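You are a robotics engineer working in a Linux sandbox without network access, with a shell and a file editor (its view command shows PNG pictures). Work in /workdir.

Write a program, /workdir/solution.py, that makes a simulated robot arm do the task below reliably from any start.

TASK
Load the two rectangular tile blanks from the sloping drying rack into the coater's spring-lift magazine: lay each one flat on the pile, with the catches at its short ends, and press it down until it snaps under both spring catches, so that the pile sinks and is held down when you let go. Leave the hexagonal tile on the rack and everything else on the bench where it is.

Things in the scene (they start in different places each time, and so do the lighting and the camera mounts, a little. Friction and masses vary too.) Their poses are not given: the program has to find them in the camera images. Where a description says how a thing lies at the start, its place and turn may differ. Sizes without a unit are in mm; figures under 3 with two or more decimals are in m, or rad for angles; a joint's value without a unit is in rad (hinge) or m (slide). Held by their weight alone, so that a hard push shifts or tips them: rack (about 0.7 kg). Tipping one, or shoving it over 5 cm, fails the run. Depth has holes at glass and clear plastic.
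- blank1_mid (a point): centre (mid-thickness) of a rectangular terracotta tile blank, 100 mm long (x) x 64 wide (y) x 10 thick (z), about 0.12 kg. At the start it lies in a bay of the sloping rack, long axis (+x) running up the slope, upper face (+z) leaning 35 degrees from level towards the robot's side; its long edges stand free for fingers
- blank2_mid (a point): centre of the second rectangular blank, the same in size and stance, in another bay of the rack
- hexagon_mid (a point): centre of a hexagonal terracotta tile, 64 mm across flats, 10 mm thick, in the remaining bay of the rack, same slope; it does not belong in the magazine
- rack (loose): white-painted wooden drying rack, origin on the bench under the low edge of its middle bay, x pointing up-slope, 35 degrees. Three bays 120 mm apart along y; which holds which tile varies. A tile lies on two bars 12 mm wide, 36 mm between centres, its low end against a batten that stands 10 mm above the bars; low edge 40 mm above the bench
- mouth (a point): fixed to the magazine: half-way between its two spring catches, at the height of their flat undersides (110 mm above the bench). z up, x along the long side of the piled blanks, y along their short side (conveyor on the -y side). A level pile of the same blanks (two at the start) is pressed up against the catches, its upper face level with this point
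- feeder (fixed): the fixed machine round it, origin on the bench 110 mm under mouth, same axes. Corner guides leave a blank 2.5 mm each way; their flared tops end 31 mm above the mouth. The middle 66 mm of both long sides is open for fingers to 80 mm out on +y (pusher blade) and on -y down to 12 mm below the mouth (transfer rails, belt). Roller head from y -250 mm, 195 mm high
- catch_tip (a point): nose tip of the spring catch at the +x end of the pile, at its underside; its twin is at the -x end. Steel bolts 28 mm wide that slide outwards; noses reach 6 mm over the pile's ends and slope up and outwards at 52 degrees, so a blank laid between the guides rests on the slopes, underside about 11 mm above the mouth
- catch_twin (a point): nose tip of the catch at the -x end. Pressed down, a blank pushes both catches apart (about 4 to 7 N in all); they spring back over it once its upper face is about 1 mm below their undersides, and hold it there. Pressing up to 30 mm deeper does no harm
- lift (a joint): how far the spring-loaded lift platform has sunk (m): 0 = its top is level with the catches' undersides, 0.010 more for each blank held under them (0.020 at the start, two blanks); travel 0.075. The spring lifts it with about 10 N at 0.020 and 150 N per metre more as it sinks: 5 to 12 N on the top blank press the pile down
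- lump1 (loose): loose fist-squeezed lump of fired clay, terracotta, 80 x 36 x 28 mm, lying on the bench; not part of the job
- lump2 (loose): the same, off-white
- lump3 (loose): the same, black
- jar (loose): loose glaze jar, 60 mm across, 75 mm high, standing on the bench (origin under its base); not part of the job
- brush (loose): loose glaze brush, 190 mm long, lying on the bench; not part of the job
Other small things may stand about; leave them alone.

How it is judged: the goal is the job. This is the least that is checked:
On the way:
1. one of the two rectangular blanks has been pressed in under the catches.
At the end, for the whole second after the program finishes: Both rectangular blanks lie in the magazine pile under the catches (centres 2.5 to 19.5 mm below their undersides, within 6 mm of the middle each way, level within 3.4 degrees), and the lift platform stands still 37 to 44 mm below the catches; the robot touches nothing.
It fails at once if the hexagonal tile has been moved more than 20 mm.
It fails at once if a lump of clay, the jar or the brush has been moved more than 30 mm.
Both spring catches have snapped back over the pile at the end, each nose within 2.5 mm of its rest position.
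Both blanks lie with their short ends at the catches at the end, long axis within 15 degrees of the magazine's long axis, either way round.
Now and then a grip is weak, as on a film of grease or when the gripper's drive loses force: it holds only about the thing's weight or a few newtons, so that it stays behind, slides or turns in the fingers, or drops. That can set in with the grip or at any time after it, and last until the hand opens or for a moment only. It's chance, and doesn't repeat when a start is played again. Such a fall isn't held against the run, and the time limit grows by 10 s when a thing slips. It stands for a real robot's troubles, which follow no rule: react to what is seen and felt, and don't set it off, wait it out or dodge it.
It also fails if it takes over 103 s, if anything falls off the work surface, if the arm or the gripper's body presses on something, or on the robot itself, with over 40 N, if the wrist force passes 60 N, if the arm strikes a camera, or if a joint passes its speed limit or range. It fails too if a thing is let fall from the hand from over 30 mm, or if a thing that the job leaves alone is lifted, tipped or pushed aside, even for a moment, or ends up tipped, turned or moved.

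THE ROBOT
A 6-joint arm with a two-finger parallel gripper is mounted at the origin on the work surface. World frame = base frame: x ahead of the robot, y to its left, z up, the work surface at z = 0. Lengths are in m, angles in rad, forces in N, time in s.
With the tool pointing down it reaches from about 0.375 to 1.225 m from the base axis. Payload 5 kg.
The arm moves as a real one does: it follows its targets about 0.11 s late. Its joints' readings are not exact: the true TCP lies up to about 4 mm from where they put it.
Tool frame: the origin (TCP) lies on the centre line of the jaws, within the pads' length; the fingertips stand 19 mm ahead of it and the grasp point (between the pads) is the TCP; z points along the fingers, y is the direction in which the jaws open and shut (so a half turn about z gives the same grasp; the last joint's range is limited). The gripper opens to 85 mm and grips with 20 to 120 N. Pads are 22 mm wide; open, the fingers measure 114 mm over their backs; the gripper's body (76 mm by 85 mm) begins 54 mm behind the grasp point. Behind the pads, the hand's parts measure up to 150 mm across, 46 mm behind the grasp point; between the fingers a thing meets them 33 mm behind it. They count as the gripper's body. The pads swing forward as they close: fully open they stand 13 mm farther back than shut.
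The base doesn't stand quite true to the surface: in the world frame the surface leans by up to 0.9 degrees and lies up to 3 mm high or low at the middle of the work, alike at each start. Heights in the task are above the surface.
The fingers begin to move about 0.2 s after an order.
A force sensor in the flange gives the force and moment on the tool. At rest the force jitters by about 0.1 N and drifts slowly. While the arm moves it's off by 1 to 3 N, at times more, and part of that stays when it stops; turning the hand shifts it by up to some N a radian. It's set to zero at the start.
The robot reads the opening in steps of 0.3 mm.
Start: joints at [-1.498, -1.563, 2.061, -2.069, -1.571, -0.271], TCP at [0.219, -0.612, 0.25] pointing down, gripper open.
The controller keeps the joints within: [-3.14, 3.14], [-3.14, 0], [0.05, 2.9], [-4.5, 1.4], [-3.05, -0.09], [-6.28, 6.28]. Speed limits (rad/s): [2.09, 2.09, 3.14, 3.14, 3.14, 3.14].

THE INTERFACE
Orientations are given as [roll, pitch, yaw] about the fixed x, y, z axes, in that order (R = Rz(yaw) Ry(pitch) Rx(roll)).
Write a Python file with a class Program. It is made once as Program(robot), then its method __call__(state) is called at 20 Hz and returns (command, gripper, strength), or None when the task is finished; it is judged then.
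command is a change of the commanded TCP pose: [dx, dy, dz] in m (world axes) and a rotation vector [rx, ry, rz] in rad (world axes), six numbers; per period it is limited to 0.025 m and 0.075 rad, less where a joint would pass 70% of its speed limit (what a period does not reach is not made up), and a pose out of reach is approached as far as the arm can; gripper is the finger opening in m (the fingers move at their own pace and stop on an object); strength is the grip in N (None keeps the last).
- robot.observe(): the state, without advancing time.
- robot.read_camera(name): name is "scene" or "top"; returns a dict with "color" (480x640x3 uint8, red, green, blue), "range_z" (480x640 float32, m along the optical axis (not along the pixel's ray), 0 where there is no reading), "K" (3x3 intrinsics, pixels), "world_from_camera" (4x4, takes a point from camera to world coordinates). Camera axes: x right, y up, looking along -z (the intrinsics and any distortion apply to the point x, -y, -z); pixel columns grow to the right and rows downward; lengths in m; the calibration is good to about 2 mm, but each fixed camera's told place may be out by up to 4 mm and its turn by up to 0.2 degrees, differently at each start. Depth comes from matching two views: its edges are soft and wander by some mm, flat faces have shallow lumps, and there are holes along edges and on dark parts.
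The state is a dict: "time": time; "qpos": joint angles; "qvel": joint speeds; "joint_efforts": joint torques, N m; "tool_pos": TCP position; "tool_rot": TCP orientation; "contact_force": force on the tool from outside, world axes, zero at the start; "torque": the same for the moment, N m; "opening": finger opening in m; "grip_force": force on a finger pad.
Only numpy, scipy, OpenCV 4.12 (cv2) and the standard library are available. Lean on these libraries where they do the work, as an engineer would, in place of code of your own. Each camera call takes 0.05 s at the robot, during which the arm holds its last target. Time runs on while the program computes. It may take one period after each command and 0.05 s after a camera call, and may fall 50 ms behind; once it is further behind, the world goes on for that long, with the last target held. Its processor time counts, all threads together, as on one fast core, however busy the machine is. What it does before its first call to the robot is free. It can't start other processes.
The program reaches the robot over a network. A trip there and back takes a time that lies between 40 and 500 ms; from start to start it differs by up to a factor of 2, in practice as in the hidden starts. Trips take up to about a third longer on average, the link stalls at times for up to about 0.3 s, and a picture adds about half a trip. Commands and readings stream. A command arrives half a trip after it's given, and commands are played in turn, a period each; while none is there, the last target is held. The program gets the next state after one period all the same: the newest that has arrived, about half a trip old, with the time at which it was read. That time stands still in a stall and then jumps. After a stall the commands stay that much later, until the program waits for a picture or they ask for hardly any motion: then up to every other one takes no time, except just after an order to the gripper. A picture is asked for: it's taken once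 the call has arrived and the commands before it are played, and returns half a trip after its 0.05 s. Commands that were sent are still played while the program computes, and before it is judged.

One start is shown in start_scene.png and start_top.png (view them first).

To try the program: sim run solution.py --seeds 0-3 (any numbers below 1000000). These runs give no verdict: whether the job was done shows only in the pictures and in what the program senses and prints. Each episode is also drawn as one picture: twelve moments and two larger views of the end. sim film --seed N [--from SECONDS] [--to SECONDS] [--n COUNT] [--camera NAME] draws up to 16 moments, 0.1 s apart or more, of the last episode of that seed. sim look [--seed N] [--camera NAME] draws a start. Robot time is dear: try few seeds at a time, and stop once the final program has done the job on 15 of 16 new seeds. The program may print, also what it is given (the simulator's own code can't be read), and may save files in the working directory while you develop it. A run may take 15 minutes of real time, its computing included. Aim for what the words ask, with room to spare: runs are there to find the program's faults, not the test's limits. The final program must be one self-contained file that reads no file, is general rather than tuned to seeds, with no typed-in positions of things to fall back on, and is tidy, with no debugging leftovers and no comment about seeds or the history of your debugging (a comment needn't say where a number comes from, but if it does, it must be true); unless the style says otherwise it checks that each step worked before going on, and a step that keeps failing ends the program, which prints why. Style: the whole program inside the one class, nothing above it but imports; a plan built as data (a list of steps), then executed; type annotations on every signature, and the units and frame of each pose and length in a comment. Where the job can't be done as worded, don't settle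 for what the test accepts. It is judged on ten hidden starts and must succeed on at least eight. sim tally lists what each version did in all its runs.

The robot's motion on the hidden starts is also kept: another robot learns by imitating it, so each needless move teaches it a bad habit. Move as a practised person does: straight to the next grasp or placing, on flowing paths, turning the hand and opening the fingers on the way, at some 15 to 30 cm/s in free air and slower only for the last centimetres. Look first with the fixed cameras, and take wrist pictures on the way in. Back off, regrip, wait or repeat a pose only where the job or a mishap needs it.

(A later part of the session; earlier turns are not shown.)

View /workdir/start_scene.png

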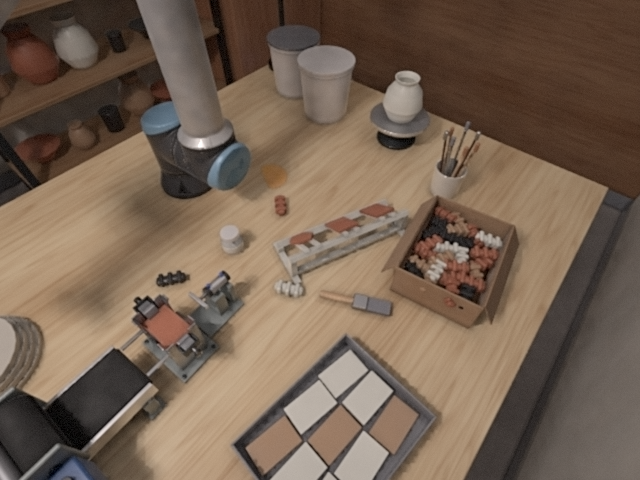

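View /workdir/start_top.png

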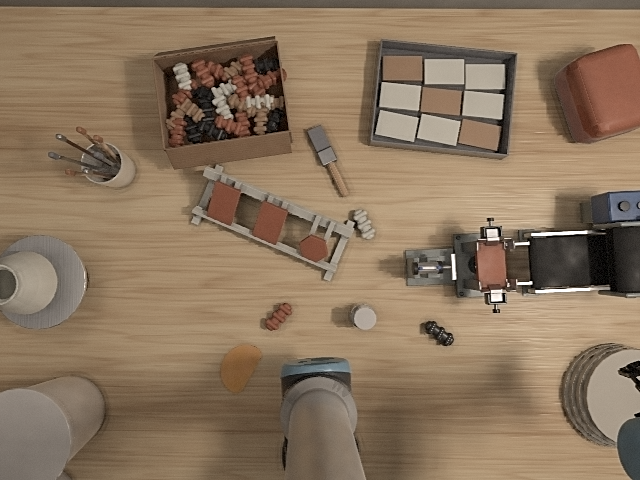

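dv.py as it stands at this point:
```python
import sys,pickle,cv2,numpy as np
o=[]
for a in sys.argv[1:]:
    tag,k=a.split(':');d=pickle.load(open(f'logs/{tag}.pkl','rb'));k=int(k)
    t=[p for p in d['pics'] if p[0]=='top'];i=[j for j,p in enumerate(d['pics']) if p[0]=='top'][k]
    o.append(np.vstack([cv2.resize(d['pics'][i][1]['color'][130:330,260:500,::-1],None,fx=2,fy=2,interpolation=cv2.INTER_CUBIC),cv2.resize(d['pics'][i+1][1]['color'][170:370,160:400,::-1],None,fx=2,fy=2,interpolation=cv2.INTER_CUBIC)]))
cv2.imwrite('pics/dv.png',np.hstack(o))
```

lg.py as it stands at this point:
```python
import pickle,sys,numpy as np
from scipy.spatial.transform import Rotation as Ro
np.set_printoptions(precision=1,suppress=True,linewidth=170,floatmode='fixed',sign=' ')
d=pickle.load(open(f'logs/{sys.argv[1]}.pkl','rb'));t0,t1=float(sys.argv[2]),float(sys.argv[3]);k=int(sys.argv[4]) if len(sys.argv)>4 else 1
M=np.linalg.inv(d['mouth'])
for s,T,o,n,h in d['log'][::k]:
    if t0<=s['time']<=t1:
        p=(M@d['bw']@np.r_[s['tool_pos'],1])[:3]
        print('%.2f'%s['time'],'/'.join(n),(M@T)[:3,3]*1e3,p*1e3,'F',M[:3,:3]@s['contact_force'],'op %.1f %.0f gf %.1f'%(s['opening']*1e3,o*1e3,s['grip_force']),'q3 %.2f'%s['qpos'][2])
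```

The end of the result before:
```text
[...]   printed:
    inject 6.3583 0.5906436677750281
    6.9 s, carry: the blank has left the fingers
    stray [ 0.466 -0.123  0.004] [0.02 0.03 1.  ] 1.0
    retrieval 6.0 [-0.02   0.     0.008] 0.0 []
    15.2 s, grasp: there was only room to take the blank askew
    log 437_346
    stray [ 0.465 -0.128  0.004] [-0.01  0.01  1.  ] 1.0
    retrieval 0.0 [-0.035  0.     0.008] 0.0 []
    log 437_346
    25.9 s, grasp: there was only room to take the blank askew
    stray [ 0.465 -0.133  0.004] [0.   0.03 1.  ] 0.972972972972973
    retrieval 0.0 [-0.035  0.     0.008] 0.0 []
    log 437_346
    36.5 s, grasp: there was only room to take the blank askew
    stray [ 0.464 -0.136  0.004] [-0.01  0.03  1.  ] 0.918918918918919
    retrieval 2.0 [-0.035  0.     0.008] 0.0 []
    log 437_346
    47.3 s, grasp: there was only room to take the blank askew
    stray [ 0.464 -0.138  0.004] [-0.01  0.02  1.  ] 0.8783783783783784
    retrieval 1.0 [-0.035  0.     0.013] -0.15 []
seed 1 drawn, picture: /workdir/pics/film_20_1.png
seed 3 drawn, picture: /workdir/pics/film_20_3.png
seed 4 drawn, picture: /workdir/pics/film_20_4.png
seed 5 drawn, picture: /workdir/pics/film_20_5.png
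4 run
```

```bash
cd /workdir; python3 dv.py 404_288:1 557_268:1 527_173:1 437_346:1;  python3 lg.py 527_173 15 21 3| cut -c1-130; python3 lg.py 404_288 7 13 4| cut -c1-130;  python3 lg.py 557_268 11 23 6| cut -c1-130
```

View /workdir/pics/dv.png

View /workdir/pics/film_20_1.png

View /workdir/pics/film_20_5.png

```text
15.13 _grasp/_feel_down [   2.4  261.1 -102.4] [   2.4  261.1 -101.4] F [ 5.8 -0.8  0.4] op 84.9 85 gf 0.0 q3 2.35
15.29 _grasp/_feel_down [   2.4  261.1 -102.9] [   2.4  261.1 -101.9] F [ 5.4 -0.9  0.5] op 84.9 85 gf 0.0 q3 2.35
15.42 _grasp/_feel_down [   2.4  261.1 -103.3] [   2.4  261.1 -102.3] F [ 5.5 -1.0  1.1] op 84.9 85 gf 0.0 q3 2.35
15.59 _grasp/_feel_down [   2.4  261.1 -103.9] [   2.4  261.1 -102.9] F [ 5.5 -0.8  0.6] op 84.9 85 gf 0.0 q3 2.35
15.74 _grasp/_feel_down [   2.4  261.1 -104.4] [   2.4  261.1 -103.4] F [ 5.4 -0.9  0.6] op 84.9 85 gf 0.0 q3 2.35
15.89 _grasp/_feel_down [   2.4  261.1 -103.8] [   2.4  261.1 -103.8] F [ 2.5 -1.7  8.0] op 85.1 85 gf 3.6 q3 2.35
15.98 _grasp/_follow [   2.4  261.1 -100.2] [   2.5  261.1 -104.0] F [-1.5 -2.5 15.9] op 85.1 85 gf 7.5 q3 2.35
16.19 _grasp/_follow [  2.4 261.1 -95.8] [   2.4  261.1 -103.8] F [ 2.9 -1.9  5.4] op 85.1 85 gf 2.4 q3 2.35
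16.33 _grasp [  2.4 261.1 -95.8] [   2.3  261.0 -101.9] F [ 5.5 -1.1 -0.5] op 85.1 81 gf 0.0 q3 2.35
16.49 _grasp [  2.4 261.1 -95.8] [  2.5 261.1 -96.8] F [ 5.3 -1.3  0.7] op 85.1 68 gf 0.0 q3 2.35
16.63 _grasp [  2.4 261.1 -95.8] [  2.5 261.1 -95.8] F [ 5.7 -0.4 -0.0] op 85.1 54 gf 0.0 q3 2.35
16.77 _grasp/_wait [  2.4 261.1 -95.8] [  2.4 261.1 -95.8] F [ 5.5 -0.4 -0.3] op 77.0 50 gf 0.0 q3 2.35
16.93 _grasp/_wait [  2.4 261.1 -95.8] [  2.4 261.1 -95.8] F [ 1.2 -0.8 15.7] op 63.9 50 gf 9.8 q3 2.35
17.08 _set_down/_let_go/_wait [  2.7 261.1 -95.4] [  2.7 261.1 -95.4] F [ 0.2 -0.6 14.0] op 62.8 85 gf 34.8 q3 2.35
17.23 _set_down/_let_go/_wait [  2.7 261.1 -95.4] [  2.8 261.2 -95.3] F [ 0.8 -0.9  9.5] op 62.8 85 gf 35.8 q3 2.35
17.38 _set_down/_let_go/_wait [  2.7 261.1 -95.4] [  2.8 261.2 -95.2] F [ 2.4 -0.3  5.7] op 62.8 85 gf 36.8 q3 2.34
17.54 _find/_follow [  2.7 261.1 -91.3] [  2.7 261.1 -95.4] F [ 5.2 -0.9 -0.0] op 83.0 85 gf 0.0 q3 2.34
17.68 _find/_follow [  2.7 261.1 -73.1] [  2.7 261.1 -95.2] F [ 5.7 -0.5 -0.2] op 84.9 85 gf 0.0 q3 2.34
17.84 _find/_follow [  2.7 261.1 -39.2] [  2.5 261.1 -90.0] F [ 4.8 -1.7 -0.8] op 84.9 85 gf 0.0 q3 2.34
17.98 _find/_follow [   2.7  261.1    2.6] [  2.5 261.1 -72.7] F [ 5.8 -0.9 -1.8] op 84.9 85 gf 0.0 q3 2.33
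18.13 _find/_follow [   2.7  261.1   44.6] [  2.8 261.1 -39.7] F [ 5.4 -0.6 -0.1] op 84.9 85 gf 0.0 q3 2.31
18.29 _find/_follow [   2.7  261.0   86.6] [   3.1  261.2    3.7] F [ 4.6 -1.7 -3.2] op 84.9 85 gf 0.0 q3 2.28
18.44 _find/_follow [   1.4  254.8  127.4] [   3.1  261.2   45.6] F [ 5.1 -1.2  0.8] op 84.9 85 gf 0.0 q3 2.25
18.57 _find/_follow [ -3.4 232.9 156.5] [   3.1  260.9   80.6] F [ 3.8 -0.5 -0.9] op 84.9 85 gf 0.0 q3 2.21
18.74 _find/_follow [-11.4 196.1 169.0] [   1.5  253.0  127.6] F [ 5.7  0.5  0.3] op 84.9 85 gf 0.0 q3 2.17
18.89 _find/_follow [-20.3 155.1 170.0] [ -3.4 230.6 156.0] F [ 5.1 -1.5  2.0] op 84.9 85 gf 0.0 q3 2.16
19.04 _find/_follow [-29.2 114.1 170.0] [-11.2 194.4 168.2] F [ 4.7 -0.2  1.1] op 84.9 85 gf 0.0 q3 2.17
19.19 _find/_follow [-38.1  73.0 170.0] [-20.2 153.8 170.0] F [ 4.3 -0.7  0.5] op 84.9 85 gf 0.0 q3 2.19
19.32 _find/_follow [-47.0  32.4 170.0] [-28.2 117.3 170.1] F [ 6.3 -2.4  1.8] op 84.9 85 gf 0.0 q3 2.21
19.48 _find/_follow [-53.8   1.0 170.0] [-37.6  74.0 170.1] F [ 4.2 -1.2 -0.7] op 84.9 85 gf 0.0 q3 2.23
19.64 _find/_follow [-57.3 -15.0 170.0] [-46.7  32.0 170.1] F [ 5.4 -1.2 -0.0] op 84.9 85 gf 0.0 q3 2.24
19.78 _find/_follow [-57.9 -17.8 170.0] [-53.2   3.0 170.0] F [ 3.2 -1.3 -0.6] op 84.9 85 gf 0.0 q3 2.25
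20.44 _grasp/_follow [-57.1 -14.1 168.6] [-57.9 -17.8 170.0] F [ 4.2 -0.4  0.1] op 84.9 85 gf 0.0 q3 2.25
20.61 _grasp/_follow [-53.4   2.7 162.5] [-57.8 -17.4 169.9] F [ 4.1 -1.3  0.2] op 84.9 85 gf 0.0 q3 2.25
20.75 _grasp/_follow [-46.5  33.9 151.2] [-56.6 -12.4 168.1] F [ 4.0 -2.5  0.3] op 84.9 85 gf 0.0 q3 2.25
20.92 _grasp/_follow [-38.1  72.4 137.2] [-52.1   7.4 160.9] F [ 3.1 -3.8 -0.4] op 84.9 85 gf 0.0 q3 2.26
7.07 _find/_follow [-53.6   4.2 170.0] [-13.6  62.6 165.2] F [ 4.5  5.6  0.5] op 84.9 85 gf 0.0 q3 2.33
7.29 _find/_follow [-79.1 -33.2 170.0] [-38.8  25.6 169.9] F [ 3.6  2.6 -0.6] op 84.9 85 gf 0.0 q3 2.32
7.48 _find/_follow [-107.6  -75.3  170.0] [-61.0  -7.0 170.0] F [ 3.8  3.4  0.9] op 84.9 85 gf 0.0 q3 2.31
7.70 _find/_follow [-122.6  -97.4  170.0] [-90.7 -50.9 170.1] F [ 1.7  0.8  0.6] op 84.9 85 gf 0.0 q3 2.28
8.41 _grasp/_follow [-124.4 -100.1  169.9] [-124.6 -100.4  170.0] F [ 1.9  2.0  0.1] op 84.9 85 gf 0.0 q3 2.25
8.82 _grasp/_follow [-116.5  -89.2  165.9] [-124.5 -100.3  170.0] F [ 1.7  1.4  0.4] op 84.9 85 gf 0.0 q3 2.25
8.99 _grasp/_follow [-93.1 -56.8 153.9] [-121.8  -96.6  168.6] F [ 0.9  0.3 -0.0] op 84.9 85 gf 0.0 q3 2.26
9.18 _grasp/_follow [-68.2 -22.4 141.3] [-108.0  -77.7  161.6] F [ 1.2  0.4  0.9] op 84.9 85 gf 0.0 q3 2.28
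9.40 _grasp/_follow [-52.9  -1.2 133.5] [-80.1 -39.1 147.3] F [ 3.1  4.2 -1.9] op 84.9 85 gf 0.0 q3 2.32
9.61 _grasp/_follow [-40.7  15.7 127.2] [-62.4 -14.4 138.3] F [ 1.9  3.1  0.1] op 84.9 85 gf 0.0 q3 2.34
9.80 _grasp/_follow [-29.8  30.8 121.7] [-49.0   4.2 131.5] F [ 3.2  2.6  2.2] op 84.9 85 gf 0.0 q3 2.35
10.02 _grasp/_follow [-19.5  45.1 116.4] [-36.3  21.7 125.0] F [ 3.8  5.9 -0.7] op 84.9 85 gf 0.0 q3 2.36
10.22 _grasp/_follow [ -9.5  58.9 111.3] [-25.7  36.5 119.6] F [ 4.1  5.2  1.2] op 84.9 85 gf 0.0 q3 2.37
10.41 _grasp/_follow [   0.6   72.8  106.2] [-15.9  49.9 114.6] F [ 3.5  7.3 -0.3] op 84.9 85 gf 0.0 q3 2.38
10.59 _grasp/_follow [  10.9   87.1  100.9] [ -6.7  62.6 109.9] F [ 4.0  8.7 -0.6] op 84.9 85 gf 0.0 q3 2.38
10.82 _grasp/_follow [  22.0  102.4   95.3] [   4.7   78.4  104.1] F [ 0.9 11.9 -0.2] op 84.9 85 gf 0.0 q3 2.39
11.00 _grasp/_follow [  34.5  119.7   88.9] [ 14.4  91.8  99.2] F [ 0.9  9.8  0.3] op 84.9 85 gf 0.0 q3 2.39
11.21 _grasp/_follow [  50.4  141.8   80.2] [  26.3  108.3   93.1] F [-0.2 12.0  0.8] op 84.9 85 gf 0.0 q3 2.40
11.40 _grasp/_follow [  68.3  166.6   51.4] [  39.2  126.1   86.6] F [-0.6 12.0 -1.6] op 84.9 85 gf 0.0 q3 2.40
11.61 _grasp/_follow [ 71.6 171.0  -1.7] [  57.9  151.3   72.3] F [-3.9 13.4  0.8] op 84.9 85 gf 0.0 q3 2.41
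11.82 _grasp/_follow [ 71.6 171.0 -51.8] [  70.8  168.8   31.1] F [-1.7 14.8  1.3] op 84.9 85 gf 0.0 q3 2.44
12.01 _grasp/_follow [ 71.6 171.0 -76.5] [ 71.9 170.7 -21.0] F [-0.9 11.2 -0.3] op 84.9 85 gf 0.0 q3 2.49
11.21 _drag_free/_follow [-12.2 209.0  -7.0] [-12.5 208.7  15.8] F [-2.1 -2.2 -1.2] op 29.9 30 gf 0.0 q3 2.35
11.49 _drag_free/_follow [-12.2 209.0 -18.9] [-12.3 209.1  -5.5] F [-3.7 -3.3 -0.1] op 29.9 30 gf 0.0 q3 2.36
11.79 _drag_free/_settle/_wait [-12.2 209.0 -23.0] [-12.2 209.0 -17.7] F [-3.6 -3.0 -0.1] op 29.9 30 gf 0.0 q3 2.37
12.08 _drag_free/_feel_down [-12.2 209.0 -24.0] [-12.3 209.0 -23.0] F [-3.2 -2.8 -0.0] op 29.9 30 gf 0.0 q3 2.38
12.40 _drag_free/_feel_down [-12.2 209.0 -25.0] [-12.2 209.0 -24.0] F [-3.0 -3.1  0.4] op 29.9 30 gf 0.0 q3 2.38
12.68 _drag_free/_feel_down [-12.2 209.0 -26.0] [-12.2 209.0 -25.0] F [-3.0 -3.0 -0.3] op 29.9 30 gf 0.0 q3 2.38
12.99 _drag_free/_feel_down [-12.2 209.0 -27.1] [-12.2 209.0 -26.1] F [-3.1 -2.7 -0.2] op 29.9 30 gf 0.0 q3 2.38
13.29 _drag_free/_feel_down [-12.2 209.0 -28.2] [-12.2 209.0 -27.2] F [-3.4 -3.1 -0.0] op 29.9 30 gf 0.0 q3 2.38
13.60 _drag_free/_feel_down [-12.2 209.0 -29.2] [-12.2 209.0 -28.2] F [-3.2 -2.8 -0.5] op 29.9 30 gf 0.0 q3 2.38
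13.91 _drag_free/_feel_down [-12.2 209.0 -30.3] [-12.2 209.0 -29.3] F [-3.0 -2.7 -0.1] op 29.9 30 gf 0.0 q3 2.38
14.19 _drag_free/_feel_down [-12.2 209.0 -31.5] [-12.2 209.0 -30.5] F [-3.1 -2.6  0.1] op 29.9 30 gf 0.0 q3 2.38
14.51 _drag_free/_feel_down [-12.2 209.0 -32.7] [-12.2 209.0 -31.7] F [-3.1 -2.5 -0.2] op 29.9 30 gf 0.0 q3 2.38
14.81 _drag_free/_feel_down [-12.2 209.0 -33.8] [-12.2 209.0 -32.8] F [-3.5 -3.1  0.1] op 29.9 30 gf 0.0 q3 2.38
14.93 _drag_free/_feel_down [-12.2 209.0 -34.2] [-12.2 209.0 -33.2] F [-3.5 -3.0  0.2] op 29.9 30 gf 0.0 q3 2.38
15.41 _drag_free/_feel_down [-12.2 209.0 -35.2] [-12.2 209.0 -34.2] F [-3.4 -3.2  0.2] op 29.9 30 gf 0.0 q3 2.39
15.69 _drag_free/_feel_down [-12.2 209.0 -36.3] [-12.2 209.0 -35.3] F [-2.9 -2.9  0.1] op 29.9 30 gf 0.0 q3 2.39
15.99 _drag_free/_feel_down [-12.2 209.0 -37.4] [-12.2 209.0 -36.4] F [-2.9 -3.2 -0.1] op 29.9 30 gf 0.0 q3 2.39
16.30 _drag_free/_feel_down [-12.2 209.0 -38.6] [-12.2 209.0 -37.6] F [-2.7 -3.3  0.6] op 29.9 30 gf 0.0 q3 2.39
16.61 _drag_free/_feel_down [-12.2 209.0 -39.8] [-12.2 209.0 -38.8] F [-3.1 -2.7  0.2] op 29.9 30 gf 0.0 q3 2.39
16.91 _drag_free/_feel_down [-12.2 209.0 -41.0] [-12.2 209.0 -40.0] F [-3.1 -2.6 -0.0] op 29.9 30 gf 0.0 q3 2.39
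17.21 _drag_free/_feel_down [-12.2 209.0 -42.1] [-12.2 209.0 -41.1] F [-2.8 -3.1  0.2] op 29.9 30 gf 0.0 q3 2.39
17.50 _drag_free/_feel_down [-12.2 209.0 -43.2] [-12.2 209.0 -42.2] F [-3.3 -2.8  0.2] op 29.9 30 gf 0.0 q3 2.39
17.79 _drag_free/_feel_down [-12.2 209.0 -44.2] [-12.2 209.0 -43.2] F [-3.0 -2.3  0.2] op 29.9 30 gf 0.0 q3 2.39
18.09 _drag_free/_feel_down [-12.2 209.0 -45.3] [-12.2 209.0 -44.3] F [-3.0 -2.9  1.1] op 29.9 30 gf 0.3 q3 2.39
18.41 _drag_free/_feel_down [-12.2 209.0 -46.4] [-12.1 208.9 -45.4] F [-3.0 -4.2  2.9] op 29.9 30 gf 0.9 q3 2.39
18.71 _drag_free [-16.4 208.2 -45.9] [-12.0 208.9 -45.9] F [-2.7 -4.4  2.2] op 29.9 30 gf 1.2 q3 2.39
19.01 _drag_free [-28.2 206.0 -46.1] [-17.8 207.7 -45.8] F [-1.6 -5.0  0.1] op 29.9 30 gf 1.1 q3 2.40
19.31 _drag_free [-40.0 203.8 -46.3] [-29.4 205.5 -45.9] F [-0.8 -5.6 -0.1] op 29.9 30 gf 1.3 q3 2.42
19.61 _drag_free [-51.8 201.5 -46.4] [-41.1 203.2 -46.1] F [-1.4 -5.1  0.9] op 29.9 30 gf 1.4 q3 2.44
19.91 _drag_free [-63.5 199.3 -46.6] [-53.1 201.1 -46.3] F [-2.6 -3.4  0.0] op 29.9 30 gf 0.4 q3 2.46
20.20 _drag_free [-71.2 197.8 -46.8] [-64.4 199.1 -46.6] F [-2.7 -2.9 -0.7] op 29.9 30 gf 0.0 q3 2.48
20.51 _drag_free/_follow [-71.2 197.8 -26.6] [-71.1 197.9 -46.4] F [-3.2 -2.8 -0.1] op 29.9 30 gf 0.0 q3 2.49
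20.80 _find/_follow [-71.2 197.8 -15.3] [-71.1 197.8 -25.2] F [-2.8 -3.3 -0.6] op 29.9 85 gf 0.0 q3 2.48
21.11 _find/_follow [-71.2 197.8  26.5] [-71.3 197.9 -13.0] F [-3.5 -2.8 -1.6] op 33.5 85 gf 0.0 q3 2.47
21.40 _find/_follow [-71.5 196.8 105.5] [-71.2 197.8  32.5] F [-4.2 -1.7  0.4] op 75.6 85 gf 0.0 q3 2.42
21.69 _find/_follow [-77.1 181.8 146.6] [-71.4 195.8 106.9] F [-2.6 -1.9  2.2] op 84.9 85 gf 0.0 q3 2.34
22.01 _find/_follow [-86.0 157.7 164.1] [-77.8 179.4 148.7] F [-3.3 -0.8 -0.8] op 84.9 85 gf 0.0 q3 2.29
22.30 _find/_follow [-95.4 132.3 169.6] [-86.6 155.9 164.6] F [-5.0 -1.1  0.3] op 84.9 85 gf 0.0 q3 2.28
22.60 _find/_follow [-104.6  107.3  170.0] [-96.0 130.5 169.6] F [-2.8 -1.0  1.1] op 84.9 85 gf 0.0 q3 2.27
22.91 _find/_follow [-114.0   81.9  170.0] [-105.5  104.9  170.0] F [-3.2  0.8  0.4] op 84.9 85 gf 0.0 q3 2.27
```

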